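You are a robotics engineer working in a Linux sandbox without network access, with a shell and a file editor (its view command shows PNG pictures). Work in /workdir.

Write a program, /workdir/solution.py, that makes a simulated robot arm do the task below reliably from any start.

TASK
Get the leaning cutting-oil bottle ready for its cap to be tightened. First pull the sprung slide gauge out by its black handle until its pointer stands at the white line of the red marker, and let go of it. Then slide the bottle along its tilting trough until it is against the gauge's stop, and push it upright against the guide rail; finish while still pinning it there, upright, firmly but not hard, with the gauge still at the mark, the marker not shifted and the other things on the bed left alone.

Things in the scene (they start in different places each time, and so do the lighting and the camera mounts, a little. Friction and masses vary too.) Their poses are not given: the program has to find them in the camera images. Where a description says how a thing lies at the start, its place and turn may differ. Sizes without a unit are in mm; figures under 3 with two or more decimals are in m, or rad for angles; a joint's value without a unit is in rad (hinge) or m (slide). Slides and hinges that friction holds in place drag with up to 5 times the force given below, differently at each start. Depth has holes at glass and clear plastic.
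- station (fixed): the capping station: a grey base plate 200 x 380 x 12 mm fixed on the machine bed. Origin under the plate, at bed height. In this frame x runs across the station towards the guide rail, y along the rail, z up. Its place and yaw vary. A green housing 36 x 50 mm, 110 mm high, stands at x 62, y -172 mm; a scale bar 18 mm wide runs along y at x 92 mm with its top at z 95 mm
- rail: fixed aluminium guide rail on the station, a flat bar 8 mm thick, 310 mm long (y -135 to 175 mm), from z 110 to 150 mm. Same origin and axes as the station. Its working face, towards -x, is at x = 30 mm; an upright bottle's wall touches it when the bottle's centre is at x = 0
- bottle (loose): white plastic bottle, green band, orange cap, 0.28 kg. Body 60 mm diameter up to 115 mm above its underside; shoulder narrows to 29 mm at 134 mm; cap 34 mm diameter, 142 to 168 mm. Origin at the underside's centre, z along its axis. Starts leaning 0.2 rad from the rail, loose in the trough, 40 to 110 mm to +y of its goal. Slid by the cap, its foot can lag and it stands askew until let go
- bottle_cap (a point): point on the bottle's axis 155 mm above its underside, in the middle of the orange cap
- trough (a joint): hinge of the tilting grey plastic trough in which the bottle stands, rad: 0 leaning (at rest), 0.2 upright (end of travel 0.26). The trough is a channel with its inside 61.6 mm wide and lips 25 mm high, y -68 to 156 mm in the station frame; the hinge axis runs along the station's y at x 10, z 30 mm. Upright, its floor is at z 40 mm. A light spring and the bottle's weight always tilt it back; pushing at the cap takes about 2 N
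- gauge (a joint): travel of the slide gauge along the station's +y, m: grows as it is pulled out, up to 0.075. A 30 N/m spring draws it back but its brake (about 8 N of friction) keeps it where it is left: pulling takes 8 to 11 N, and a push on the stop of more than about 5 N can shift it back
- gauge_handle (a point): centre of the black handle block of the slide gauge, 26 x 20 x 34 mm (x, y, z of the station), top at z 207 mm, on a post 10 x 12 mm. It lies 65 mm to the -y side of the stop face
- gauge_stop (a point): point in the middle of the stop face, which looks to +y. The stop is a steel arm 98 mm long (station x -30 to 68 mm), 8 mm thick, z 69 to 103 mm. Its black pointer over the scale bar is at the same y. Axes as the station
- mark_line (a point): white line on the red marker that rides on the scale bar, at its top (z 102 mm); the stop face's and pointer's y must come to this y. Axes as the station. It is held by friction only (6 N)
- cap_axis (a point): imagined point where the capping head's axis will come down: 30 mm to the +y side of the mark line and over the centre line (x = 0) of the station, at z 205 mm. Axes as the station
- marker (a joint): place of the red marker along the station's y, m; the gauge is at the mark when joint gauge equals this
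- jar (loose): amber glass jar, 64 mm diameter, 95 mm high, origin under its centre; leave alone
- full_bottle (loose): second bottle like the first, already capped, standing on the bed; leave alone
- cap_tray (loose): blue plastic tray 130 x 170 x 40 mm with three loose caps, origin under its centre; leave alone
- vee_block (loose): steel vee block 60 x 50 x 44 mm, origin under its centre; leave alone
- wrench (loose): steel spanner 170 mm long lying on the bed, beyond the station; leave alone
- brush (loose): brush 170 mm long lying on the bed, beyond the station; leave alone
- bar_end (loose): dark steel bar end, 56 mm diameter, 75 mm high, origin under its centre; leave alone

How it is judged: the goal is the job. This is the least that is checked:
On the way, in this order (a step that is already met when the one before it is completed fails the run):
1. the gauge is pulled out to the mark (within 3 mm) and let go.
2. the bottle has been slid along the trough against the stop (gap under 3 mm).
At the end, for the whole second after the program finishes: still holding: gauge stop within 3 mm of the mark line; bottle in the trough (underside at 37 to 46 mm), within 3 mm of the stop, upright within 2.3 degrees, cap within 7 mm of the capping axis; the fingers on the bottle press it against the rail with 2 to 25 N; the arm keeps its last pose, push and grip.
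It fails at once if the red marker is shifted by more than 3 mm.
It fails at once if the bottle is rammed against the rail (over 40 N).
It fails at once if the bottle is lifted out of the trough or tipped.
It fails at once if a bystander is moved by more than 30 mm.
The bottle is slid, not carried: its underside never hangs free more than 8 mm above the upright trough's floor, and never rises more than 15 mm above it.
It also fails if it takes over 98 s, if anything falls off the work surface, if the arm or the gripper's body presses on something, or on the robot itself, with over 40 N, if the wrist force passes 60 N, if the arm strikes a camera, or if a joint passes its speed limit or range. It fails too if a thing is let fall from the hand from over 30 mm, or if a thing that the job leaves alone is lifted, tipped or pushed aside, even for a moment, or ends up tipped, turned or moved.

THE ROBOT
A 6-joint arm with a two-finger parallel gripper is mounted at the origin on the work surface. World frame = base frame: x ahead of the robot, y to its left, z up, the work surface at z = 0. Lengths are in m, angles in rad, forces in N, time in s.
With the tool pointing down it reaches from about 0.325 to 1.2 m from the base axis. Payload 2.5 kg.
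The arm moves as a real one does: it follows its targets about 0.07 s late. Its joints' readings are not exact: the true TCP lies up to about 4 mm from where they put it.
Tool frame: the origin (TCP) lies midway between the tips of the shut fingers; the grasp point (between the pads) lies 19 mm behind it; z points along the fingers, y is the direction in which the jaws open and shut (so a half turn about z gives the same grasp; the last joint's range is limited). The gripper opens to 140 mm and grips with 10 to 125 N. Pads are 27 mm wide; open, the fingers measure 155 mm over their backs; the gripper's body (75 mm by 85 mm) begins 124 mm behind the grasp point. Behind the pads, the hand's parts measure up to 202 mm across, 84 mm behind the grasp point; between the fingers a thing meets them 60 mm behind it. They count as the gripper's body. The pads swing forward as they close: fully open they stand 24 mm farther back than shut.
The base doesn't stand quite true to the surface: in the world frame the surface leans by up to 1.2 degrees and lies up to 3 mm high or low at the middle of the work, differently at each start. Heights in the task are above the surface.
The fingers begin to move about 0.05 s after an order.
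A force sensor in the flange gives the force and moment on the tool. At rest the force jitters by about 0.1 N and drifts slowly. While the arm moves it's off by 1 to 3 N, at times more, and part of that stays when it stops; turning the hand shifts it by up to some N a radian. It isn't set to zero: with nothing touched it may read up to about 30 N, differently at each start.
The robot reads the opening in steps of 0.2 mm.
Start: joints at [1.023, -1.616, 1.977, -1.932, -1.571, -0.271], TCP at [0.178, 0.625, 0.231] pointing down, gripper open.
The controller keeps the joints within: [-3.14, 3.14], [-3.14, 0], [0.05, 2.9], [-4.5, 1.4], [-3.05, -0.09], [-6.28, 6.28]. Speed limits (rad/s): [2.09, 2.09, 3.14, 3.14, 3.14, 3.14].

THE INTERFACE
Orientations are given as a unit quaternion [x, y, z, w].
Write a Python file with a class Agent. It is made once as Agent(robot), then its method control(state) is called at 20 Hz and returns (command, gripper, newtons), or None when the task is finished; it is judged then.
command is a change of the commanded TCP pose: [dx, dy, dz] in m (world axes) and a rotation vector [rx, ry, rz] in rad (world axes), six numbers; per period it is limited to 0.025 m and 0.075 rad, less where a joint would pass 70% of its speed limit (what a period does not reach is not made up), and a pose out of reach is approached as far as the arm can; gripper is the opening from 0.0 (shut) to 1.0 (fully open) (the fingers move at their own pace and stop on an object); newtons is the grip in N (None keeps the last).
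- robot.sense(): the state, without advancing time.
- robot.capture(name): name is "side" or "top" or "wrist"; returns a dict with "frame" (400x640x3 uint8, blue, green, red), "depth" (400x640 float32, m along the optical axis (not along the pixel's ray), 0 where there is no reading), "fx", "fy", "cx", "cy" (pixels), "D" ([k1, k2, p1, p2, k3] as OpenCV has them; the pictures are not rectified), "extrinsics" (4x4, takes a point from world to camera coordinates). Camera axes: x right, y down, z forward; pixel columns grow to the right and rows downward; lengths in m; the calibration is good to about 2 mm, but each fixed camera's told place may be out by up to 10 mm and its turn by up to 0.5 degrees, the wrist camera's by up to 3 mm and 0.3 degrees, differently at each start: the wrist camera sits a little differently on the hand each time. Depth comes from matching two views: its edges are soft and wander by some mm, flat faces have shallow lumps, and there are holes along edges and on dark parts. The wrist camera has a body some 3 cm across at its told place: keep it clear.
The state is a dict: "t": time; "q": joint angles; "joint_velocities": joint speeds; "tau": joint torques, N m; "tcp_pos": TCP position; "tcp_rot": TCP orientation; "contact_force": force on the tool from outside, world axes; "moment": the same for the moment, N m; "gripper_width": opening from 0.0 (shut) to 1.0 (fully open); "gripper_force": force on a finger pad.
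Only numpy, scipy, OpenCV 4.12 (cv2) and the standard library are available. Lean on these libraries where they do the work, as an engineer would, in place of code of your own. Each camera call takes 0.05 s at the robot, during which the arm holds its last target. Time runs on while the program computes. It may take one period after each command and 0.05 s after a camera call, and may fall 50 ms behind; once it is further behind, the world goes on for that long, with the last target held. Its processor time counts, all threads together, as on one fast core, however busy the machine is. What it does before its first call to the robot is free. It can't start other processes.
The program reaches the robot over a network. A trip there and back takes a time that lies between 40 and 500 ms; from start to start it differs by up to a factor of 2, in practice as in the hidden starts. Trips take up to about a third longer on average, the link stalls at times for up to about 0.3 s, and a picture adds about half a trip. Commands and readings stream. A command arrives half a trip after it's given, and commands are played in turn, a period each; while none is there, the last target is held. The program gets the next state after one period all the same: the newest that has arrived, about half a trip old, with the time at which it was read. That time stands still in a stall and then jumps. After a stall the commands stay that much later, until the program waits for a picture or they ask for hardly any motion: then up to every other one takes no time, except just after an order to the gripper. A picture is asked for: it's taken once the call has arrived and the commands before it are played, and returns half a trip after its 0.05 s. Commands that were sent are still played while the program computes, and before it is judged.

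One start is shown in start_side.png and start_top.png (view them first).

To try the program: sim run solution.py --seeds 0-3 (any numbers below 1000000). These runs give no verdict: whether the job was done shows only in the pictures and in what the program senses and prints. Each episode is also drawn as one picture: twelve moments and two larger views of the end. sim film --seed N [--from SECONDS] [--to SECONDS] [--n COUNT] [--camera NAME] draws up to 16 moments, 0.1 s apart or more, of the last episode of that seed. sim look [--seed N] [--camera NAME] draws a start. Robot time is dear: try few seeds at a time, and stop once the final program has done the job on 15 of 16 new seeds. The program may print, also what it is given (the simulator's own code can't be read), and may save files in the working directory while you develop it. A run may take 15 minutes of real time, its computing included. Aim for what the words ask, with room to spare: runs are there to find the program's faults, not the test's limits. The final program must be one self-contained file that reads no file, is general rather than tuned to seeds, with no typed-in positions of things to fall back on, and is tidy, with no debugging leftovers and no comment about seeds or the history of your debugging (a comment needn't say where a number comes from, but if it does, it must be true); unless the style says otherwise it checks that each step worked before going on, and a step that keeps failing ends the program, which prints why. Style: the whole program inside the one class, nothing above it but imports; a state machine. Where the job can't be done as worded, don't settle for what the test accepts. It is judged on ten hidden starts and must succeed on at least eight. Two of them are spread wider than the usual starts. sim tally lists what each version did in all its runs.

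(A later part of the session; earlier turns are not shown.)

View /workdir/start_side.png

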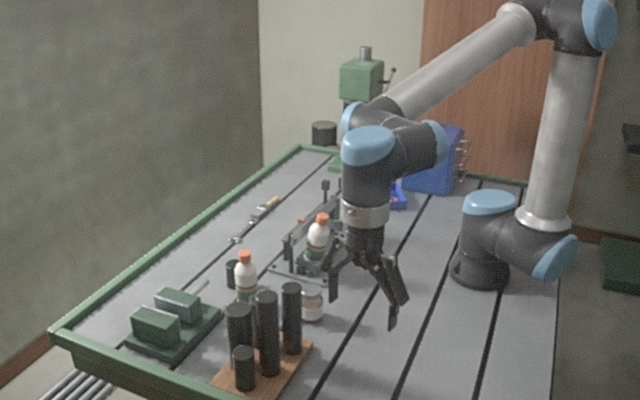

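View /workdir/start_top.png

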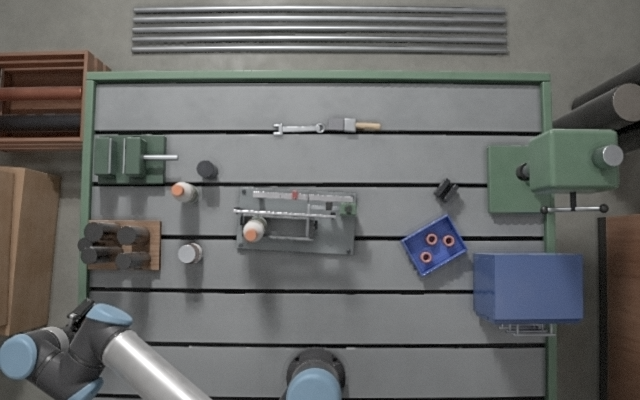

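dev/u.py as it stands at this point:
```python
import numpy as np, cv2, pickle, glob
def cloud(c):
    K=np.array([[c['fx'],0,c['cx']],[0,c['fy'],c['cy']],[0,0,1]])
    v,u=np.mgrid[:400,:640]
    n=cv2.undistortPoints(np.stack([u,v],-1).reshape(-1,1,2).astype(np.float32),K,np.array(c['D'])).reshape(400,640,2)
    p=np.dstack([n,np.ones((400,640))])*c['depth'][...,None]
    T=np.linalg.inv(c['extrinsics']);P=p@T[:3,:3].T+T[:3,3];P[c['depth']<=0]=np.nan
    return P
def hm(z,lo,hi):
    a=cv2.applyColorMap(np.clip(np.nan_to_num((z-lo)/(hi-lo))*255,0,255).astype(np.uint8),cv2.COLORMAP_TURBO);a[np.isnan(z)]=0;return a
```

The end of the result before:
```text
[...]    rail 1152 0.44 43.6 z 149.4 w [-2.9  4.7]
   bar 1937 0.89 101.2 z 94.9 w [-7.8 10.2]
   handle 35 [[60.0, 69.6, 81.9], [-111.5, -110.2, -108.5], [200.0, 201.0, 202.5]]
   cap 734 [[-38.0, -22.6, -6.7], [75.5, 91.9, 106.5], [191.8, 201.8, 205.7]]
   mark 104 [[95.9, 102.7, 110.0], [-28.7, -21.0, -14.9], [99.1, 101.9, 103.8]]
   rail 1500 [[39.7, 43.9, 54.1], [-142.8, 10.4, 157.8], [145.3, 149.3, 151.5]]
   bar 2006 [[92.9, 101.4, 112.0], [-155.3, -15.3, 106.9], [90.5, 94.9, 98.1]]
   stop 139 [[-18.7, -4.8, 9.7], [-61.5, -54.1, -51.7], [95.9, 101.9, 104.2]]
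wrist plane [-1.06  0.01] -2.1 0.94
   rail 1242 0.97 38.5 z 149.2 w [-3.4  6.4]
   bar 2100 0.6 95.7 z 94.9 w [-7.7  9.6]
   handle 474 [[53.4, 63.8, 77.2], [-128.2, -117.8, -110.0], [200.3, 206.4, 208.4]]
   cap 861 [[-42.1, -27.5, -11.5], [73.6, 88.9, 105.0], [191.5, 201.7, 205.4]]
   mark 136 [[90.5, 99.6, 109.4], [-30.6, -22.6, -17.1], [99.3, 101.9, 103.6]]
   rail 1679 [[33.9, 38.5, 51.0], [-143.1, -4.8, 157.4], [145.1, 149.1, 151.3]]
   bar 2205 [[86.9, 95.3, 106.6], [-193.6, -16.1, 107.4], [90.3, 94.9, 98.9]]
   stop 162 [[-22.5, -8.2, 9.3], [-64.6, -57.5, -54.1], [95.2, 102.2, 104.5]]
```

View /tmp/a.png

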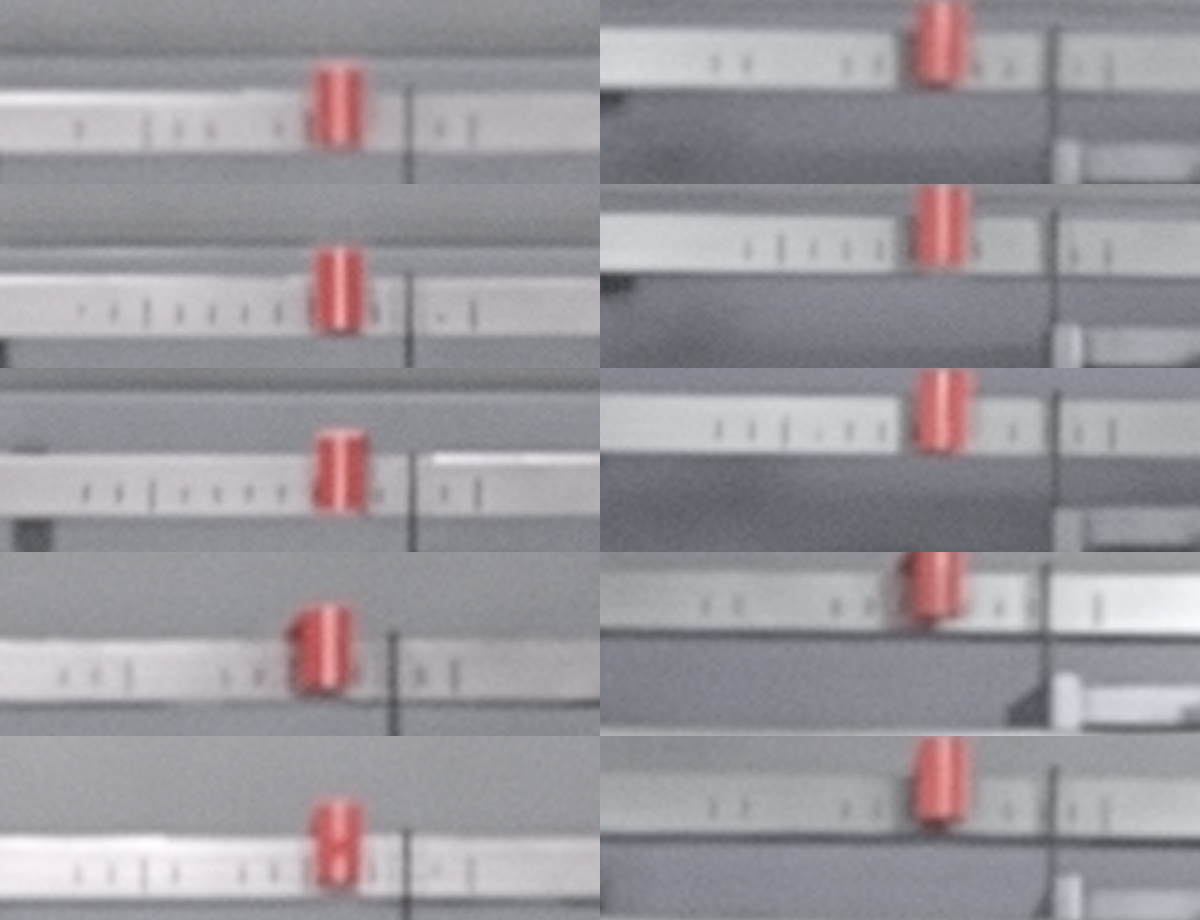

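```bash
cd /workdir; cat > dev/a2.py <<'E'
import sys;sys.path.insert(0,'dev')
from u import *
from scipy.spatial.transform import Rotation as R
ims=[]
for f,(yaw0,o0) in zip(sorted(glob.glob('data/p1*')),[(.05,[.52,-.011,.004]),(-.139,[.570,.058,-.001])]):
  log,pics=pickle.load(open(f,'rb'))
  row=[]
  for n,c,st in pics:
    if n!='wrist':continue
    P=cloud(c).reshape(-1,3);P=P[~np.isnan(P[:,0])]
    T=R.from_quat(st['tcp_rot']).inv().apply(P-st['tcp_pos'])*1e3
    T=T[(T[:,2]<10)&(np.abs(T[:,0])<45)]
    tip=np.percentile(T[:,2],99.9)
    k=T[(T[:,2]>tip-35)&(T[:,2]<tip-5)]
    print(round(st['gripper_width'],3),'tip',tip.round(1),len(k),'y',np.percentile(k[:,1],[2,10,50,90,98]).round(1),'x',np.percentile(k[:,0],[2,50,90,98]).round(1))
    im=np.zeros((400,700,3),np.uint8)
    for a,off in ((1,230),(0,580)):
        ij=np.c_[T[:,2]*2+360,T[:,a]*2+off].astype(int);ok=(ij>=0).all(1)&(ij<[400,700]).all(1);im[tuple(ij[ok].T)]=255;im[:,off]=(0,0,255)
    im[360]=(0,0,255);row.append(im)
    L=R.from_euler('z',-yaw0).apply(P-o0)*1e3
    b=L[(L>[-30,140,20]).all(1)&(L<[12,200,120]).all(1)]
    if len(b):print('    end',len(b),np.percentile(b[:,2],[50,90,99,100]).round(0))
  ims.append(np.vstack([row[1],row[2],row[3]]))
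  h=cv2.cvtColor(pics[2][1]['frame'],cv2.COLOR_BGR2HSV);print(h[228,218],h[98:104,311:324])if len(ims)==1 else 0
cv2.imwrite('/tmp/a.png',np.hstack(ims))
t=np.array([s['t'] for s,p in log]);F=np.array([s['contact_force'] for s,p in log]);print(np.c_[t,F,[np.linalg.norm(s['tcp_pos']-p)*1e3 for s,p in log]][100:175].round(2))
E
python3 dev/a2.py
```

View /tmp/a.png

```text
1.0 tip -4.1 540 y [-85.1 -71.5 -67.9  75.5  84. ] x [-30.6   1.4  11.1  11.7]
    end 286 [42. 61. 67. 67.]
1.0 tip -8.4 724 y [-88.4 -71.1 -67.8  73.7  79.1] x [-24.7   1.5  11.   11.6]
    end 436 [45. 62. 67. 69.]
0.399 tip -0.0 520 y [-35.3 -30.3 -26.2  34.4  46.5] x [-23.4   7.5  11.8  12.2]
    end 311 [50. 63. 71. 85.]
0.0 tip -6.9 322 y [-10.9  -3.7   3.1   9.5  14.5] x [-11.5  11.5  12.1  12.3]
    end 75 [ 35.  58. 103. 114.]
0.0 tip -5.8 316 y [-15.6  -3.5   2.9   9.2  14.5] x [-12.4  11.5  11.9  12.1]
    end 429 [40. 61. 65. 66.]
[ 11 147 206] [[[178  77 186]
  [179 106 180]
  [179 126 178]
  [179 132 178]
  [179 117 192]
  [179  92 227]
  [179  88 233]
  [179 102 211]
  [179 125 182]
  [179 128 175]
  [179 115 173]
  [179  87 176]
  [177  58 177]]

 [[178  78 184]
  [179 109 176]
  [179 123 182]
  [179 128 183]
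  [179 116 193]
  [179  95 221]
  [179  88 233]
  [179 104 206]
  [179 127 179]
  [179 131 170]
  [179 113 176]
  [179  86 180]
  [178  57 178]]

 [[178  80 182]
  [179 108 180]
  [179 128 178]
  [179 127 185]
  [179 117 192]
  [179  94 225]
  [179  86 236]
  [  0 102 207]
  [179 127 179]
  [179 131 171]
  [179 118 169]
  [179  89 175]
  [178  59 176]]

 [[178  81 182]
  [179 109 180]
  [179 128 177]
  [179 127 186]
  [179 116 193]
  [  0  95 220]
  [179  87 234]
  [179 102 211]
  [179 124 183]
  [179 131 171]
  [179 119 170]
  [179  88 176]
  [178  60 174]]

 [[178  85 177]
  [179 108 182]
  [179 125 183]
  [179 133 178]
  [  0 116 193]
  [179  95 222]
  [  0  85 239]
  [  0 101 210]
  [  0 124 181]
  [  0 128 175]
  [179 118 171]
  [179  88 177]
  [178  61 176]]

 [[179  89 171]
  [179 113 178]
  [179 126 182]
  [179 132 182]
  [179 116 196]
  [  0  93 225]
  [  0  85 240]
  [179 102 209]
  [  0 125 179]
  [179 130 175]
  [179 119 170]
  [179  89 177]
  [178  60 179]]]
1.0 tip -15.9 1120 y [-81.  -72.6 -70.8  70.5  75.6] x [-19.6   1.8  11.4  12. ]
    end 167 [45. 62. 90. 94.]
1.0 tip -16.9 1166 y [-79.5 -72.3 -70.6  70.5  75.2] x [-18.3   2.3  11.5  11.9]
    end 176 [ 50.  64.  70. 109.]
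0.399 tip 0.3 513 y [-39.3 -32.8 -28.9  30.5  35.8] x [-25.6   5.5  11.5  11.8]
    end 152 [ 55.  65. 111. 120.]
0.0 tip -6.7 332 y [-14.5  -6.2   0.7   7.1  18.8] x [-14.   11.6  12.1  12.3]
    end 153 [40. 62. 71. 77.]
0.0 tip -7.7 363 y [-28.4  -6.7   0.8   9.1  18.3] x [-17.2  11.4  12.1  12.3]
    end 95 [ 53.  90. 112. 118.]
[[ 5.210e+00 -3.550e+00 -1.123e+01 -5.050e+00  1.000e-02]
 [ 5.250e+00 -3.910e+00 -1.118e+01 -5.300e+00  2.000e-02]
 [ 5.300e+00 -3.550e+00 -1.117e+01 -5.190e+00  2.000e-02]
 [ 5.350e+00 -3.640e+00 -1.102e+01 -5.360e+00  1.000e-02]
 [ 5.600e+00 -3.850e+00 -1.100e+01 -5.090e+00  2.300e-01]
 [ 5.650e+00 -3.850e+00 -1.100e+01 -5.260e+00  1.610e+00]
 [ 5.690e+00 -3.790e+00 -1.123e+01 -4.890e+00  4.840e+00]
 [ 5.740e+00 -3.910e+00 -1.086e+01 -4.220e+00  9.820e+00]
 [ 5.790e+00 -3.590e+00 -1.131e+01 -4.230e+00  1.584e+01]
 [ 5.840e+00 -3.190e+00 -1.122e+01 -3.560e+00  2.190e+01]
 [ 5.900e+00 -4.230e+00 -1.030e+01 -3.830e+00  2.601e+01]
 [ 5.950e+00 -4.620e+00 -1.079e+01 -4.740e+00  2.957e+01]
 [ 6.000e+00 -4.620e+00 -1.253e+01 -3.790e+00  3.134e+01]
 [ 6.050e+00 -2.570e+00 -1.197e+01 -3.720e+00  3.117e+01]
 [ 6.100e+00 -4.000e+00 -1.052e+01 -5.510e+00  2.909e+01]
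 [ 6.150e+00 -3.120e+00 -1.063e+01 -5.520e+00  2.533e+01]
 [ 6.200e+00 -4.370e+00 -9.800e+00 -5.330e+00  2.028e+01]
 [ 6.240e+00 -3.530e+00 -1.045e+01 -5.170e+00  1.587e+01]
 [ 6.290e+00 -3.190e+00 -1.085e+01 -6.470e+00  9.800e+00]
 [ 6.340e+00 -4.200e+00 -1.131e+01 -7.040e+00  4.800e+00]
 [ 6.400e+00 -3.850e+00 -1.070e+01 -5.460e+00  1.250e+00]
 [ 6.450e+00 -3.200e+00 -1.090e+01 -5.720e+00  3.100e-01]
 [ 6.490e+00 -3.020e+00 -1.116e+01 -5.690e+00  2.900e-01]
 [ 6.550e+00 -2.680e+00 -1.074e+01 -5.120e+00  1.800e-01]
 [ 6.600e+00 -2.540e+00 -1.069e+01 -5.300e+00  7.000e-02]
 [ 6.640e+00 -2.850e+00 -1.090e+01 -5.030e+00  3.000e-02]
 [ 6.690e+00 -2.720e+00 -1.066e+01 -4.740e+00  1.000e-02]
 [ 6.750e+00 -2.660e+00 -1.064e+01 -5.070e+00  1.000e-02]
 [ 6.790e+00 -2.350e+00 -1.085e+01 -5.050e+00  2.000e-02]
 [ 6.850e+00 -2.720e+00 -1.082e+01 -4.970e+00  1.000e-02]
 [ 6.900e+00 -2.900e+00 -1.082e+01 -5.140e+00  1.000e-02]
 [ 6.950e+00 -2.640e+00 -1.066e+01 -5.300e+00  0.000e+00]
 [ 7.000e+00 -2.790e+00 -1.072e+01 -5.090e+00  0.000e+00]
 [ 7.040e+00 -2.820e+00 -1.073e+01 -5.110e+00  1.000e-02]
 [ 7.100e+00 -2.700e+00 -1.097e+01 -5.230e+00  1.000e-02]
 [ 7.150e+00 -2.660e+00 -1.091e+01 -4.920e+00  2.000e-02]
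 [ 7.370e+00 -2.890e+00 -1.083e+01 -4.970e+00  3.500e-01]
 [ 7.410e+00 -2.740e+00 -1.100e+01 -4.940e+00  2.440e+00]
 [ 7.470e+00 -3.160e+00 -1.055e+01 -5.070e+00  7.020e+00]
 [ 7.520e+00 -4.450e+00 -9.810e+00 -4.660e+00  1.358e+01]
 [ 7.570e+00 -4.980e+00 -9.680e+00 -5.470e+00  2.069e+01]
 [ 7.620e+00 -3.870e+00 -1.121e+01 -6.310e+00  2.701e+01]
 [ 7.660e+00 -5.410e+00 -1.068e+01 -4.840e+00  3.352e+01]
 [ 7.720e+00 -3.930e+00 -1.027e+01 -4.280e+00  3.418e+01]
 [ 7.770e+00 -3.720e+00 -1.154e+01 -4.040e+00  3.283e+01]
 [ 7.810e+00 -3.910e+00 -1.048e+01 -4.120e+00  3.049e+01]
 [ 7.870e+00 -3.250e+00 -1.152e+01 -5.810e+00  2.195e+01]
 [ 7.910e+00 -3.360e+00 -1.231e+01 -5.000e+00  1.580e+01]
 [ 7.970e+00 -1.270e+00 -1.229e+01 -5.100e+00  7.400e+00]
 [ 8.020e+00 -2.560e+00 -1.165e+01 -4.800e+00  2.800e+00]
 [ 8.070e+00 -3.580e+00 -1.078e+01 -5.160e+00  6.400e-01]
 [ 8.120e+00 -3.610e+00 -1.110e+01 -4.570e+00  1.300e-01]
 [ 8.170e+00 -3.380e+00 -1.064e+01 -4.860e+00  1.600e-01]
 [ 8.220e+00 -3.440e+00 -1.039e+01 -5.150e+00  1.100e-01]
 [ 8.270e+00 -3.640e+00 -1.067e+01 -5.210e+00  5.000e-02]
 [ 8.320e+00 -3.850e+00 -1.082e+01 -4.880e+00  4.000e-02]
 [ 8.360e+00 -3.280e+00 -1.103e+01 -4.890e+00  3.000e-02]
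 [ 8.410e+00 -3.690e+00 -1.055e+01 -4.790e+00  1.000e-02]
 [ 8.470e+00 -3.470e+00 -1.089e+01 -4.730e+00  1.000e-02]
 [ 8.500e+00 -3.150e+00 -1.066e+01 -4.600e+00  1.000e-02]
 [ 8.570e+00 -3.880e+00 -1.080e+01 -4.810e+00  1.000e-02]
 [ 8.620e+00 -3.760e+00 -1.084e+01 -4.660e+00  1.000e-02]
 [ 8.670e+00 -3.840e+00 -1.057e+01 -4.630e+00  2.000e-02]
 [ 8.710e+00 -3.630e+00 -1.096e+01 -4.800e+00  1.000e-02]
 [ 8.770e+00 -3.380e+00 -1.104e+01 -4.590e+00  1.000e-02]
 [ 9.000e+00 -3.530e+00 -1.089e+01 -4.470e+00  2.000e-02]
 [ 9.040e+00 -3.740e+00 -1.076e+01 -4.800e+00  1.200e-01]
 [ 9.100e+00 -3.820e+00 -1.074e+01 -4.820e+00  3.900e-01]
 [ 9.150e+00 -3.270e+00 -1.090e+01 -4.530e+00  8.500e-01]
 [ 9.190e+00 -3.440e+00 -1.098e+01 -4.390e+00  1.580e+00]
 [ 9.240e+00 -3.400e+00 -1.066e+01 -4.850e+00  2.500e+00]
 [ 9.290e+00 -3.720e+00 -9.770e+00 -5.000e+00  3.530e+00]
 [ 9.350e+00 -3.680e+00 -1.149e+01 -4.940e+00  4.510e+00]
 [ 9.390e+00 -3.870e+00 -1.143e+01 -5.890e+00  5.950e+00]
 [ 9.450e+00 -3.340e+00 -1.160e+01 -5.140e+00  6.960e+00]]
```

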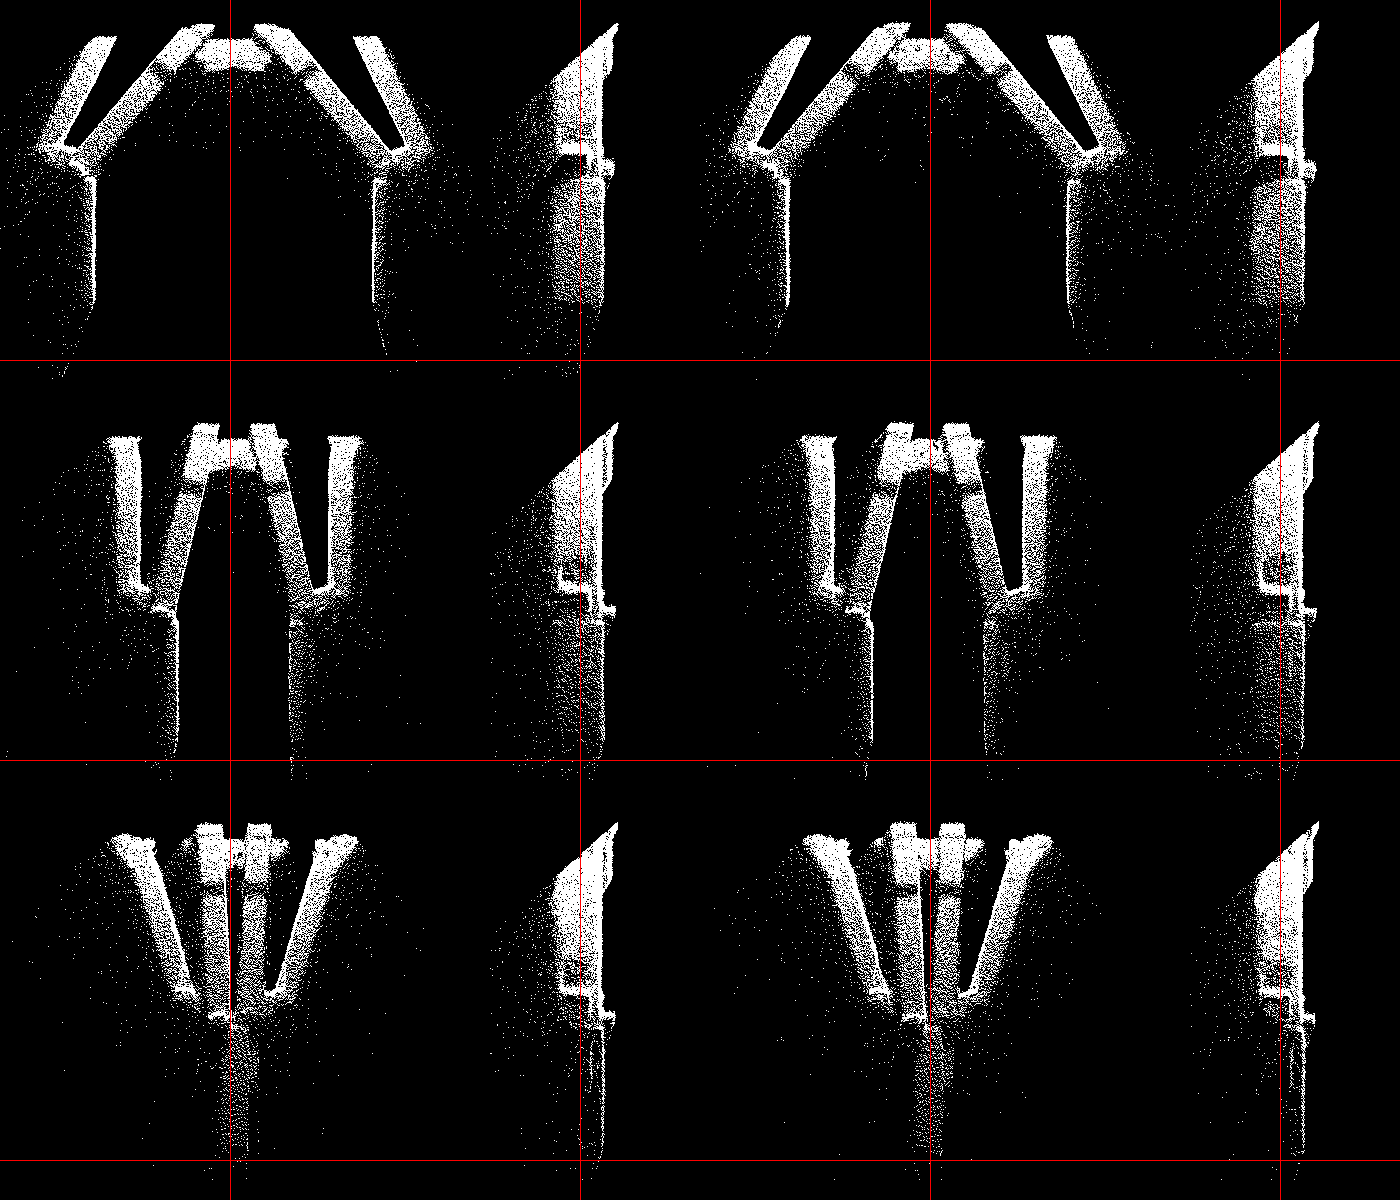

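```bash
cd /workdir; cat > solution.py <<'E'
import cv2
import numpy as np
from scipy import ndimage
from scipy.spatial.transform import Rotation


class Agent:
    """Sets the slide gauge to the mark, slides the bottle to its stop and pins it to the rail.

    A state machine: each state is a generator that yields one motion command per period and
    returns the name of the next state. A state whose check fails raises StepFailed; the hand
    then withdraws and the machine resumes from that state's entry in RETRY_FROM.

    Lengths are in m, and places are in the station's frame unless they are called world.
    """

    class StepFailed(Exception):
        """A step did not have the effect it should have had."""

    PERIOD = 0.05
    TIME_LIMIT = 94.0
    MAX_FAILURES = 3
    RETRY_FROM = {
        "locate_station": "locate_station",
        "survey_station": "survey_station",
        "inspect_gauge": "inspect_gauge",
        "grip_handle": "inspect_gauge",
        "pull_gauge": "inspect_gauge",
        "release_handle": "inspect_gauge",
        "reach_behind_bottle": "inspect_gauge",
        "slide_bottle": "inspect_gauge",
        "inspect_bottle": "inspect_gauge",
        "raise_bottle": "inspect_bottle",
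        "press_bottle": "inspect_bottle",
        "confirm": "inspect_bottle",
    }

    # The station and the bottle.
    RAIL_X, RAIL_TOP, RAIL_MID_Y = 0.034, 0.150, 0.020
    SCALE_X, SCALE_TOP = 0.092, 0.095
    MARK_Z, POINTER_Z = 0.102, 0.0975
    HANDLE_TOP, HANDLE_WIDTH, HANDLE_TO_STOP = 0.207, 0.020, 0.065
    HINGE = np.array([0.010, 0.0, 0.030])
    FLOOR_Z, LEAN = 0.040, 0.2
    BOTTLE_RADIUS, BOTTLE_HEIGHT = 0.030, 0.168
    OUTLINE = (  # Seen from above, lowest first: x from, x to, y from, y to, height.
        (-0.100, 0.100, -0.190, 0.190, 0.012),  # base plate
        (-0.035, 0.030, -0.068, 0.156, 0.045),  # trough
        (0.083, 0.101, -0.180, 0.120, 0.095),   # scale bar
        (0.044, 0.080, -0.197, -0.147, 0.110),  # housing
        (0.028, 0.040, -0.135, 0.175, 0.150),   # rail
    )

    # The hand and how it is used.
    FULL_OPENING, PAD_HALF_WIDTH = 0.140, 0.0135
    HANDLE_OPENING, HANDLE_GRIP, SHUT_GRIP = 0.050, 80.0, 40.0
    CLEAR_Z = 0.245          # The fingertips pass over everything on the station at this height.
    SLIDE_HEIGHT = 0.046     # Above the bottle's underside: level with the stop, too low to tip it.
    PRESS_HEIGHT = 0.090     # Above the bottle's underside: level with the middle of the rail.
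    SLIDE_TILT, PRESS_TILT = 0.25, 0.33  # The hand leans back so that only its tips touch.
    PRESS_FORCE, PRESS_BAND = 13.0, 3.0
    GAUGE_TOLERANCE, GAP_TOLERANCE = 0.0015, 0.0020

    def __init__(self, robot):
        self.robot = robot
        self.sensed = robot.sense()
        self.target_pos = np.array(self.sensed["tcp_pos"])
        self.target_rot = Rotation.from_quat(self.sensed["tcp_rot"])
        self.opening, self.grip = self.FULL_OPENING, self.SHUT_GRIP
        self.origin, self.axes = np.zeros(3), Rotation.identity()
        self.camera_shift = np.zeros(3)  # Correction of the wrist camera's place, in tool axes.
        self.force_zero = np.zeros(3)
        self.way_out = []                # Places that lead the hand back out of the station.
        self.handle = self.cap = self.mark_y = self.stop_y = None
        self.failures = dict.fromkeys(self.RETRY_FROM, 0)
        self.state = "locate_station"
        self.activity = self.locate_station()

    def control(self, state):
        self.sensed = state
        if state["t"] > self.TIME_LIMIT:
            print(f"Giving up: out of time in {self.state}.")
            return None
        while True:
            try:
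                return next(self.activity), self.opening / self.FULL_OPENING, self.grip
            except StopIteration as finished:
                if finished.value is None:
                    return None
                self.state = finished.value
                self.activity = getattr(self, self.state)()
            except self.StepFailed as reason:
                print(f"{self.state} failed: {reason}")
                self.activity = self.recover()

    # ------------------------------------------------------------------ states

    def locate_station(self):
        """Find the station roughly in the top camera's height map and go over it."""
        self.origin, self.axes = self.match_outline(self.robot.capture("top"))
        travel_z = 0.34
        start = self.to_station(self.target_pos)
        yield from self.move([start[0], start[1], travel_z], speed=0.35)
        yield from self.move([-0.03, 0.0, travel_z], self.hand_down(), speed=0.55)
        return "survey_station"

    def survey_station(self):
        """Fix the station's frame with the wrist camera."""
        yield from self.move([-0.03, 0.0, self.CLEAR_Z + 0.015], self.hand_down())
        yield from self.settle()
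        picture = self.robot.capture("wrist")
        self.centre_camera_on_pads(picture)
        self.fit_station(picture)
        self.handle = self.find_handle(self.view(picture))
        return "inspect_gauge"

    def inspect_gauge(self):
        """Read the gauge from straight above, where there is no parallax."""
        self.opening = self.HANDLE_OPENING
        camera_y = self.handle[1] + self.HANDLE_TO_STOP
        yield from self.move([0.01, camera_y + 0.017, self.CLEAR_Z], self.hand_down())
        view = yield from self.look()
        self.handle = self.find_handle(view)
        self.read_gauge(view, self.handle[1] + self.HANDLE_TO_STOP)
        if abs(self.mark_y - self.stop_y) > self.GAUGE_TOLERANCE:
            return "grip_handle"
        return "reach_behind_bottle"

    def grip_handle(self):
        # A little to +y, so that the first pad to touch draws the gauge out, not against its end.
        above = np.array([self.handle[0], self.stop_y - self.HANDLE_TO_STOP + 0.001, self.CLEAR_Z])
        yield from self.move(above, self.hand_down())
        self.force_zero = self.sensed["contact_force"]
        self.way_out = [above]
        yield from self.move([*above[:2], self.HANDLE_TOP - 0.032], speed=0.10, guard=15.0)
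        yield from self.settle()
        self.grip = self.HANDLE_GRIP
        yield from self.set_jaws(0.0)
        if abs(self.jaw_width() - self.HANDLE_WIDTH) > 0.006:
            raise self.StepFailed(f"the jaws closed to {self.jaw_width() * 1e3:.0f} mm, not on the handle")
        return "pull_gauge"

    def pull_gauge(self):
        """Move the handle by the pointer's distance from the mark until none is left."""
        error = self.mark_y - self.HANDLE_TO_STOP - self.here()[1] - 0.001
        for _ in range(6):
            goal = self.here() + [0.0, error, 0.0]
            self.way_out = [[*goal[:2], self.CLEAR_Z]]
            yield from self.move(goal, speed=0.03, guard=52.0)
            view = yield from self.look()
            self.read_gauge(view, goal[1] + self.HANDLE_TO_STOP)
            error = self.mark_y - self.stop_y
            if abs(error) < 0.0005:
                return "release_handle"
        raise self.StepFailed(f"the pointer stays {error * 1e3:.1f} mm from the mark")

    def release_handle(self):
        self.handle[1] = self.stop_y - self.HANDLE_TO_STOP
        yield from self.withdraw()
        return "inspect_gauge"

    def reach_behind_bottle(self):
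        """Lower the shut fingers into the trough on the bottle's +y side."""
        self.opening, self.grip = 0.0, self.SHUT_GRIP
        hand = self.hand_sliding()
        yield from self.move([-0.045, self.stop_y + 0.145, self.CLEAR_Z], hand)
        view = yield from self.look()
        self.cap = self.find_cap(view, self.LEAN)
        behind = self.slide_place(self.cap[1] + 0.010)
        above = behind + self.bottle_axis(self.LEAN) * (self.CLEAR_Z - behind[2])
        yield from self.move(above)
        self.force_zero = self.sensed["contact_force"]
        self.way_out = [above]
        yield from self.move(behind, speed=0.15, guard=12.0)
        return "slide_bottle"

    def slide_bottle(self):
        """Push the bottle nearly to the stop by sight, and the rest of the way by touch."""
        yield from self.settle()
        self.force_zero = yield from self.mean_force()
        self.way_out = [self.here(), *self.way_out]
        goal_y = self.stop_y + self.BOTTLE_RADIUS
        yield from self.move(self.slide_place(min(goal_y + 0.008, self.cap[1])), speed=0.04, guard=8.0)
        view = yield from self.look()
        gap = self.find_cap(view, self.LEAN)[1] - self.BOTTLE_RADIUS - self.find_mark(view)
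        gap += self.mark_y - self.stop_y
        touching_y = self.here()[1] - gap
        yield from self.move(self.here() - [0.0, max(gap - 0.002, 0.0), 0.0], speed=0.015, guard=8.0)
        yield from self.settle()
        drag = (yield from self.push_force())[1]
        while self.here()[1] > touching_y - 0.003:
            yield from self.nudge([0.0, -0.0005, 0.0])
            if (yield from self.push_force())[1] > drag + 1.5:
                break
        self.way_out[0] = self.here() + [0.0, 0.010, 0.0]
        self.way_out[1][1] = self.way_out[0][1]
        yield from self.withdraw()
        return "inspect_bottle"

    def inspect_bottle(self):
        """Check that the bottle is at the stop and the stop is still at the mark."""
        self.opening = 0.0
        yield from self.move([-0.085, self.stop_y + self.BOTTLE_RADIUS, self.CLEAR_Z], self.hand_pressing())
        view = yield from self.look()
        self.check_line_up(view, self.LEAN)
        return "raise_bottle"

    def raise_bottle(self):
        """Follow the trough's arc with the fingertips until the bottle is nearly upright."""
        start = self.press_place(self.LEAN) - [0.010, 0.0, 0.0]
        above = start + self.bottle_axis(self.LEAN) * (self.CLEAR_Z - start[2])
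        yield from self.move(above)
        self.force_zero = self.sensed["contact_force"]
        self.way_out = [above]
        yield from self.move(start, speed=0.15, guard=12.0)
        yield from self.settle()
        self.force_zero = yield from self.mean_force()
        self.way_out = [start, above]
        yield from self.move(self.press_place(self.LEAN), speed=0.03, guard=10.0)
        yield from self.move(self.press_place(0.06), speed=0.02, guard=10.0)
        view = yield from self.look()
        lean = -self.find_cap(view, 0.06)[0] / (self.FLOOR_Z + self.BOTTLE_HEIGHT - self.HINGE[2])
        if not -0.02 < lean < 0.15:
            raise self.StepFailed(f"the bottle leans by {lean:.2f} rad after the push")
        rest = self.press_place(min(0.015, lean)) - self.press_place(lean)
        yield from self.move(self.here() + rest, speed=0.01, guard=10.0)
        yield from self.settle()
        return "press_bottle"

    def press_bottle(self):
        """Step towards the rail until the push is firm."""
        start_x = self.here()[0]
        for _ in range(30):
            push = -(yield from self.push_force())[0]
            error = self.PRESS_FORCE - push
            if abs(error) < self.PRESS_BAND:
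                return "confirm"
            if self.here()[0] > start_x + 0.010:
                break
            yield from self.nudge([np.clip(error / 20e3, -0.0005, 0.0005), 0.0, 0.0])
        raise self.StepFailed(f"the push stays at {push:.1f} N")

    def confirm(self):
        view = yield from self.look()
        self.check_line_up(view, 0.0)
        if abs(self.cap[0]) > 0.005:
            raise self.StepFailed(f"the cap is {self.cap[0] * 1e3:.1f} mm off the centre line")
        push = -(yield from self.push_force())[0]
        if abs(push - self.PRESS_FORCE) > 1.5 * self.PRESS_BAND:
            return "press_bottle"
        print(f"Done: the bottle is pinned upright with {push:.1f} N.")
        return None

    def recover(self):
        """Back out after a failed step, then try again or give up."""
        self.failures[self.state] += 1
        yield from self.withdraw()
        if self.failures[self.state] >= self.MAX_FAILURES:
            print(f"Giving up: {self.state} failed {self.MAX_FAILURES} times.")
            return None
        return self.RETRY_FROM[self.state]

    def check_line_up(self, view, lean):
        self.read_gauge(view, self.stop_y)
        self.cap = self.find_cap(view, lean)
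        error = self.stop_y - self.mark_y
        gap = self.cap[1] - self.BOTTLE_RADIUS - self.stop_y
        if abs(error) > self.GAUGE_TOLERANCE + 0.0005:
            raise self.StepFailed(f"the gauge is {error * 1e3:.1f} mm off the mark")
        if gap > self.GAP_TOLERANCE:
            raise self.StepFailed(f"the bottle is {gap * 1e3:.1f} mm from the stop")

    # ---------------------------------------------------------------- geometry

    def to_station(self, world):
        return self.axes.inv().apply(world - self.origin)

    def to_world(self, place):
        return self.axes.apply(place) + self.origin

    def here(self):
        """The commanded place of the TCP."""
        return self.to_station(self.target_pos)

    @staticmethod
    def bottle_axis(lean):
        return np.array([-np.sin(lean), 0.0, np.cos(lean)])

    @staticmethod
    def hand_down():
        """Pointing down, jaws along the rail, camera on the scale bar's side."""
        return Rotation.from_euler("x", np.pi)

    def hand_sliding(self):
        """The side of the fingers faces the stop; the hand leans sideways as the bottle does."""
        return Rotation.from_euler("YZY", [-self.LEAN, -np.pi / 2, -self.SLIDE_TILT]) * self.hand_down()

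    def hand_pressing(self):
        """The side of the fingers faces the rail."""
        return Rotation.from_euler("y", -self.PRESS_TILT) * self.hand_down()

    def slide_place(self, bottle_y):
        """Where the TCP is when the fingertips touch the +y side of a bottle at bottle_y."""
        contact = self.cap - self.bottle_axis(self.LEAN) * (self.BOTTLE_HEIGHT - self.SLIDE_HEIGHT)
        contact[1] = bottle_y + self.BOTTLE_RADIUS
        return contact - self.hand_sliding().apply([self.PAD_HALF_WIDTH, 0.0, 0.0])

    def press_place(self, lean):
        """Where the TCP is when the fingertips touch the -x side of the bottle at this lean."""
        upright = np.array([-self.BOTTLE_RADIUS, self.cap[1], self.FLOOR_Z + self.PRESS_HEIGHT])
        contact = self.HINGE + Rotation.from_euler("y", -lean).apply(upright - self.HINGE)
        return contact - self.hand_pressing().apply([self.PAD_HALF_WIDTH, 0.0, 0.0])

    # -------------------------------------------------------- motion and touch

    def move(self, place, hand=None, speed=0.30, guard=None):
        """Move smoothly along a line; fail if the force changes by more than guard newtons."""
        shift = self.to_world(place) - self.target_pos
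        turn = np.zeros(3) if hand is None else (self.axes * hand * self.target_rot.inv()).as_rotvec()
        distance, angle = np.linalg.norm(shift), np.linalg.norm(turn)
        duration = max(distance / min(speed, 0.45), angle / 1.2, 2.0 * np.sqrt(distance / 1.5)) * np.pi / 2
        phase = np.linspace(0.0, np.pi, int(duration / self.PERIOD) + 2)
        for share in -np.diff(np.cos(phase)) / 2:
            force = np.linalg.norm(self.sensed["contact_force"] - self.force_zero)
            if guard is not None and force > guard:
                raise self.StepFailed(f"the hand met {force:.0f} N")
            yield self.command(share * shift, share * turn)

    def command(self, shift=(0.0, 0.0, 0.0), turn=(0.0, 0.0, 0.0)):
        self.target_pos = self.target_pos + shift
        self.target_rot = Rotation.from_rotvec(turn) * self.target_rot
        return np.concatenate([shift, turn])

    def nudge(self, shift):
        yield self.command(self.axes.apply(shift))
        yield from self.settle()

    def settle(self):
        """Wait until the readings, which come late, show the arm at its target."""
        for _ in range(30):
            yield self.command()
            if np.linalg.norm(self.sensed["tcp_pos"] - self.target_pos) < 0.0001:
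                return

    def jaw_width(self):
        return self.sensed["gripper_width"] * self.FULL_OPENING

    def set_jaws(self, opening):
        """Order an opening and wait until the fingers reach it or stand still on something."""
        self.opening = opening
        widths = [self.jaw_width()]
        for _ in range(60):
            yield self.command()
            widths.append(self.jaw_width())
            stalled = np.ptp(widths[-8:]) < 0.0003 and abs(widths[-1] - widths[0]) > 0.005
            if stalled or abs(widths[-1] - opening) < 0.002:
                return

    def withdraw(self):
        """Let go of whatever is held and leave the station by the way noted on entering."""
        if self.way_out and self.grip == self.HANDLE_GRIP:
            self.grip = self.SHUT_GRIP
            yield from self.set_jaws(self.HANDLE_OPENING)
        while self.way_out:
            place = self.way_out.pop(0)
            yield from self.move(place, speed=0.03 if self.way_out else 0.25)

    def mean_force(self):
        readings = []
        for _ in range(4):
            yield self.command()
            readings.append(self.sensed["contact_force"])
        return np.mean(readings, axis=0)

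    def push_force(self):
        """The force on the hand since it was last zeroed, in the station's axes."""
        return self.axes.inv().apply((yield from self.mean_force()) - self.force_zero)

    # ------------------------------------------------------------------ vision

    @staticmethod
    def intrinsics(picture):
        matrix = np.array([[picture["fx"], 0, picture["cx"]], [0, picture["fy"], picture["cy"]], [0, 0, 1]])
        return matrix, np.asarray(picture["D"], float)

    def world_cloud(self, picture):
        """World points and colours of the pixels that have depth."""
        rows, columns = np.nonzero(picture["depth"] > 0)
        pixels = np.column_stack([columns, rows]).astype(np.float32)
        rays = cv2.undistortPoints(pixels[:, None], *self.intrinsics(picture))[:, 0]
        points = np.column_stack([rays, np.ones(len(rays))]) * picture["depth"][rows, columns, None]
        pose = np.linalg.inv(picture["extrinsics"])
        points = points @ pose[:3, :3].T + pose[:3, 3] + self.target_rot.apply(self.camera_shift)
        return points, picture["frame"][rows, columns]

    def view(self, picture):
        points, colours = self.world_cloud(picture)
        return {"picture": picture, "points": self.to_station(points), "colours": colours}

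    def look(self):
        """Take a wrist picture at rest, and shift the station's frame to the rail seen in it.

        This takes out the part of the arm's position error that changes with its pose.
        """
        yield from self.settle()
        view = self.view(self.robot.capture("wrist"))
        shift = np.array([np.median(self.rail_top(view["points"], 0.012)[:, 0]) - self.RAIL_X, 0.0, 0.0])
        self.origin = self.to_world(shift)
        view["points"] -= shift
        return view

    def within(self, points, low, high, name):
        chosen = points[np.all((points > low) & (points < high), axis=1)]
        if len(chosen) < 40:
            raise self.StepFailed(f"the {name} is not in sight")
        return chosen

    def rail_top(self, points, slack):
        return self.within(points, [self.RAIL_X - slack, -0.08, self.RAIL_TOP - 0.004],
                           [self.RAIL_X + slack, 0.14, self.RAIL_TOP + 0.006], "rail")

    def match_outline(self, picture):
        """World origin and axes at which the station's outline best fits the height map."""
        cell, corner, half = 0.004, np.array([0.1, -0.7]), 50
        points, _ = self.world_cloud(picture)
        heights = np.zeros((250, 350), np.float32)
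        cells = np.round((points[:, :2] - corner) / cell).astype(int)
        inside = np.all((cells >= 0) & (cells < heights.shape), axis=1)
        np.maximum.at(heights, tuple(cells[inside].T), np.clip(points[inside, 2], 0, 0.16).astype(np.float32))
        u, v = np.mgrid[-half:half + 1, -half:half + 1] * cell
        matches = []
        for yaw in np.arange(-1.2, 1.2, 0.035):
            x, y = np.cos(yaw) * u + np.sin(yaw) * v, np.cos(yaw) * v - np.sin(yaw) * u
            template = np.zeros(u.shape, np.float32)
            for x0, x1, y0, y1, top in self.OUTLINE:
                template[(x > x0) & (x < x1) & (y > y0) & (y < y1)] = top
            _, score, _, (column, row) = cv2.minMaxLoc(cv2.matchTemplate(heights, template, cv2.TM_CCOEFF_NORMED))
            matches.append((score, yaw, row, column))
        score, yaw, row, column = max(matches)
        if score < 0.45:
            raise self.StepFailed("the top camera does not show the station")
        return np.append(corner + (np.array([row, column]) + half) * cell, 0.0), Rotation.from_euler("z", yaw)

    def centre_camera_on_pads(self, picture):
        """Correct the wrist camera's place so that the open pads lie evenly about the TCP."""
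        points = self.target_rot.inv().apply(self.world_cloud(picture)[0] - self.target_pos)
        left = self.within(points, [-0.008, 0.055, -0.075], [0.008, 0.085, -0.035], "left pad")
        right = self.within(points, [-0.008, -0.085, -0.075], [0.008, -0.055, -0.035], "right pad")
        self.camera_shift[1] -= (np.median(left[:, 1]) + np.median(right[:, 1])) / 2

    @staticmethod
    def trimmed_fit(inputs, values, limits):
        """Linear least squares (slopes, then offset), dropping outliers at each limit in turn."""
        design = np.column_stack([inputs, np.ones(len(values))])
        fit = np.linalg.lstsq(design, values, rcond=None)[0]
        for limit in limits:
            keep = np.abs(design @ fit - values) < limit
            fit = np.linalg.lstsq(design[keep], values[keep], rcond=None)[0]
        return fit

    def fit_station(self, picture):
        """Level the station's frame on the bed, then line it up with the rail."""
        world, _ = self.world_cloud(picture)
        bed = self.within(self.to_station(world[::5]), [-0.3, -0.4, -0.025], [0.3, 0.4, 0.025], "bed")
        bed = bed[(np.abs(bed[:, 0]) > 0.125) | (np.abs(bed[:, 1]) > 0.215)]
        slope_x, slope_y, height = self.trimmed_fit(bed[:, :2], bed[:, 2], (0.008, 0.004, 0.003))
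        self.origin = self.to_world([0.0, 0.0, height])
        self.axes = self.axes * Rotation.from_rotvec([slope_y, -slope_x, 0.0])
        for slack in (0.030, 0.010):
            rail = self.rail_top(self.to_station(world), slack)
            slope, offset = self.trimmed_fit(rail[:, 1], rail[:, 0], (0.010, 0.006))
            self.origin = self.to_world([offset - self.RAIL_X, 0.0, 0.0])
            self.axes = self.axes * Rotation.from_euler("z", -np.arctan(slope))

    def find_handle(self, view):
        """Centre of the handle's top."""
        top = self.within(view["points"], [0.035, -0.16, self.HANDLE_TOP - 0.004],
                          [0.090, 0.0, self.HANDLE_TOP + 0.008], "handle")
        return np.percentile(top, [5, 95], axis=0).mean(axis=0)

    def find_cap(self, view, lean):
        """Centre of the top of the cap of a bottle that leans by about this much."""
        hue, saturation, _ = cv2.cvtColor(view["colours"][None], cv2.COLOR_BGR2HSV)[0].T
        orange = view["points"][(hue > 3) & (hue < 24) & (saturation > 80)]
        cap = self.within(orange, [-0.075, -0.06, 0.17], [0.035, 0.17, 0.225], "cap")
        along = cap @ self.bottle_axis(lean)
        top = cap[along > np.percentile(along, 80) - 0.003]
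        return np.percentile(top, [3, 97], axis=0).mean(axis=0)

    def strip(self, view, xs, ys, z):
        """The picture resampled on a level grid at height z: rows are xs and columns are ys."""
        picture = view["picture"]
        grid = np.stack(np.meshgrid(xs, ys, [z], indexing="ij"), axis=-1).reshape(-1, 3)
        world = self.to_world(grid) - self.target_rot.apply(self.camera_shift)
        extrinsics = np.asarray(picture["extrinsics"])
        pixels, _ = cv2.projectPoints(world @ extrinsics[:3, :3].T + extrinsics[:3, 3],
                                      np.zeros(3), np.zeros(3), *self.intrinsics(picture))
        pixels = pixels.reshape(len(xs), len(ys), 2).astype(np.float32)
        return cv2.remap(picture["frame"], pixels, None, cv2.INTER_CUBIC).astype(float)

    def find_mark(self, view):
        """The y of the white line: the bright ridge in the middle of the red marker."""
        step = 0.0002
        ys = np.arange(-0.08, 0.08, step)
        _, green, red = self.strip(view, np.arange(0.091, 0.104, 0.001), ys, self.MARK_Z).mean(axis=0).T
        redness = ndimage.uniform_filter1d((red - green) / (red + green + 1.0), int(0.014 / step))
        if redness.max() < 0.08:
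            raise self.StepFailed("the marker is not in sight")
        ridge = -ndimage.gaussian_filter1d(green, 0.001 / step, order=2)
        middle = np.abs(ys - ys[redness.argmax()]) < 0.004
        return ys[middle][ridge[middle].argmax()]

    def find_pointer(self, view, expected_y):
        """The y of the pointer: a thin dark line from the stop's end to the scale bar."""
        step = 0.0002
        ys = np.arange(expected_y - 0.014, expected_y + 0.014, step)
        grey = self.strip(view, np.arange(0.074, 0.082, 0.0005), ys, self.POINTER_Z).mean(axis=(0, 2))
        grey = ndimage.gaussian_filter1d(grey, 0.0004 / step)
        darkness = ndimage.black_tophat(grey, int(0.005 / step)) / (grey + 1.0)
        darkness[np.abs(ys - expected_y) > 0.009] = 0.0
        if darkness.max() < 0.12:
            raise self.StepFailed("the pointer is not in sight")
        return ys[darkness.argmax()]

    def read_gauge(self, view, expected_y):
        self.mark_y = self.find_mark(view)
        self.stop_y = self.find_pointer(view, expected_y)
E
cat > dev/wrap.txt <<'E'


import pickle, time
_Base = Agent
class Agent(_Base):
    def __init__(s, robot):
        s.log=[]; s.views=[]; s.last=None
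        super().__init__(robot)
    def control(s, st):
        r=super().control(st)
        s.log.append((s.state,st,s.target_pos.copy(),s.axes.inv().apply(st['contact_force']-s.force_zero),s.to_station(st['tcp_pos']),s.here()))
        if s.state!=s.last: print(f"[{st['t']:.1f}] {s.state}"); s.last=s.state
        if r is None:
            pickle.dump((s.log,s.views),open('/workdir/data/r_%d.pkl'%int(time.time()*10),'wb'))
        return r
    def view(s,p):
        v=super().view(p); s.views.append((s.state,p,s.origin.copy(),s.axes,s.target_pos.copy(),s.target_rot,s.camera_shift.copy())); return v
    def read_gauge(s,v,e):
        super().read_gauge(v,e); print(f"   mark {s.mark_y*1e3:.1f} stop {s.stop_y*1e3:.1f} (exp {e*1e3:.1f})")
    def find_cap(s,v,l):
        c=super().find_cap(v,l); print('   cap',(c*1e3).round(1),'tcp',(s.here()*1e3).round(1)); return c
    def fit_station(s,p):
        super().fit_station(p); print('   st',s.origin.round(3),s.axes.as_rotvec().round(3),'cam',(s.camera_shift*1e3).round(1))
    def push_force(s):
        f=yield from super().push_force(); print(f"   {s.sensed['t']:.1f} F",f.round(1),(s.here()*1e3).round(1),'lag',(1e3*(s.to_station(s.sensed['tcp_pos'])-s.here())).round(2)); return f
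E
cat > dev/run.sh <<'E'
cd /workdir; cat solution.py dev/wrap.txt > dev/dbg.py; sim run dev/dbg.py --seeds $1
E
cat > dev/t1.py <<'E'
import sys;sys.path[:0]=['dev','.']
from u import *
from solution import *
for f in sorted(glob.glob('data/p1*')):
  log,pics=pickle.load(open(f,'rb'))
  class Rb:
    def sense(s): return log[0][0]
  a=Agent(Rb());a.origin,a.axes=a.match_outline(pics[0][1])
  for i,(n,c,st) in enumerate(pics):
    if n!='wrist' or i==1: continue
    a.target_pos=st['tcp_pos'];a.target_rot=Rotation.from_quat(st['tcp_rot']);a.sensed=st
    if i==2: a.centre_camera_on_pads(c);a.fit_station(c);print(a.camera_shift,a.origin,a.axes.as_rotvec())
    Rb.capture=lambda s,n:c
    g=a.look()
    try:
        while 1: next(g)
    except StopIteration as e: v=e.value
    try:
        h=a.find_handle(v);print(i,(h*1e3).round(1),end=' ');a.read_gauge(v,h[1]+.065);print(round(a.mark_y*1e3,1),round(a.stop_y*1e3,1),(a.find_cap(v,.2)*1e3).round(1))
    except a.StepFailed as e: print(e)
E
python3 dev/t1.py
```

```text
[ 0.         -0.00182619  0.        ] [ 0.52016788 -0.00871089  0.00380836] [0.01507605 0.0017722  0.05430991]
2 [  59.6 -104.1  205.9] -20.4 -41.5 [-33.9  83.1 201.4]
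3 [  60.5 -104.7  206.4] -20.4 -41.5 [-26.6  85.9 208.2]
4 [ 61.  -96.5 205.5] -18.8 -39.9 [-33.6  85.9 200.6]
6 [  60.7 -103.3  204.5] -19.8 -40.7 [-33.7  83.6 199.7]
[0.         0.00119457 0.        ] [ 0.57025381  0.07127784 -0.00099278] [-0.00091373  0.01785864 -0.13270186]
2 [  60.7 -119.9  206.2] -23.2 -57.3 [-33.4  88.  202.1]
3 [  60.9 -120.6  206.5] -23.0 -56.8 [-34.6  88.2 202.5]
the handle is not in sight
6 [  61.4 -119.5  205.2] -23.8 -56.7 [-33.2  88.  200.7]
```

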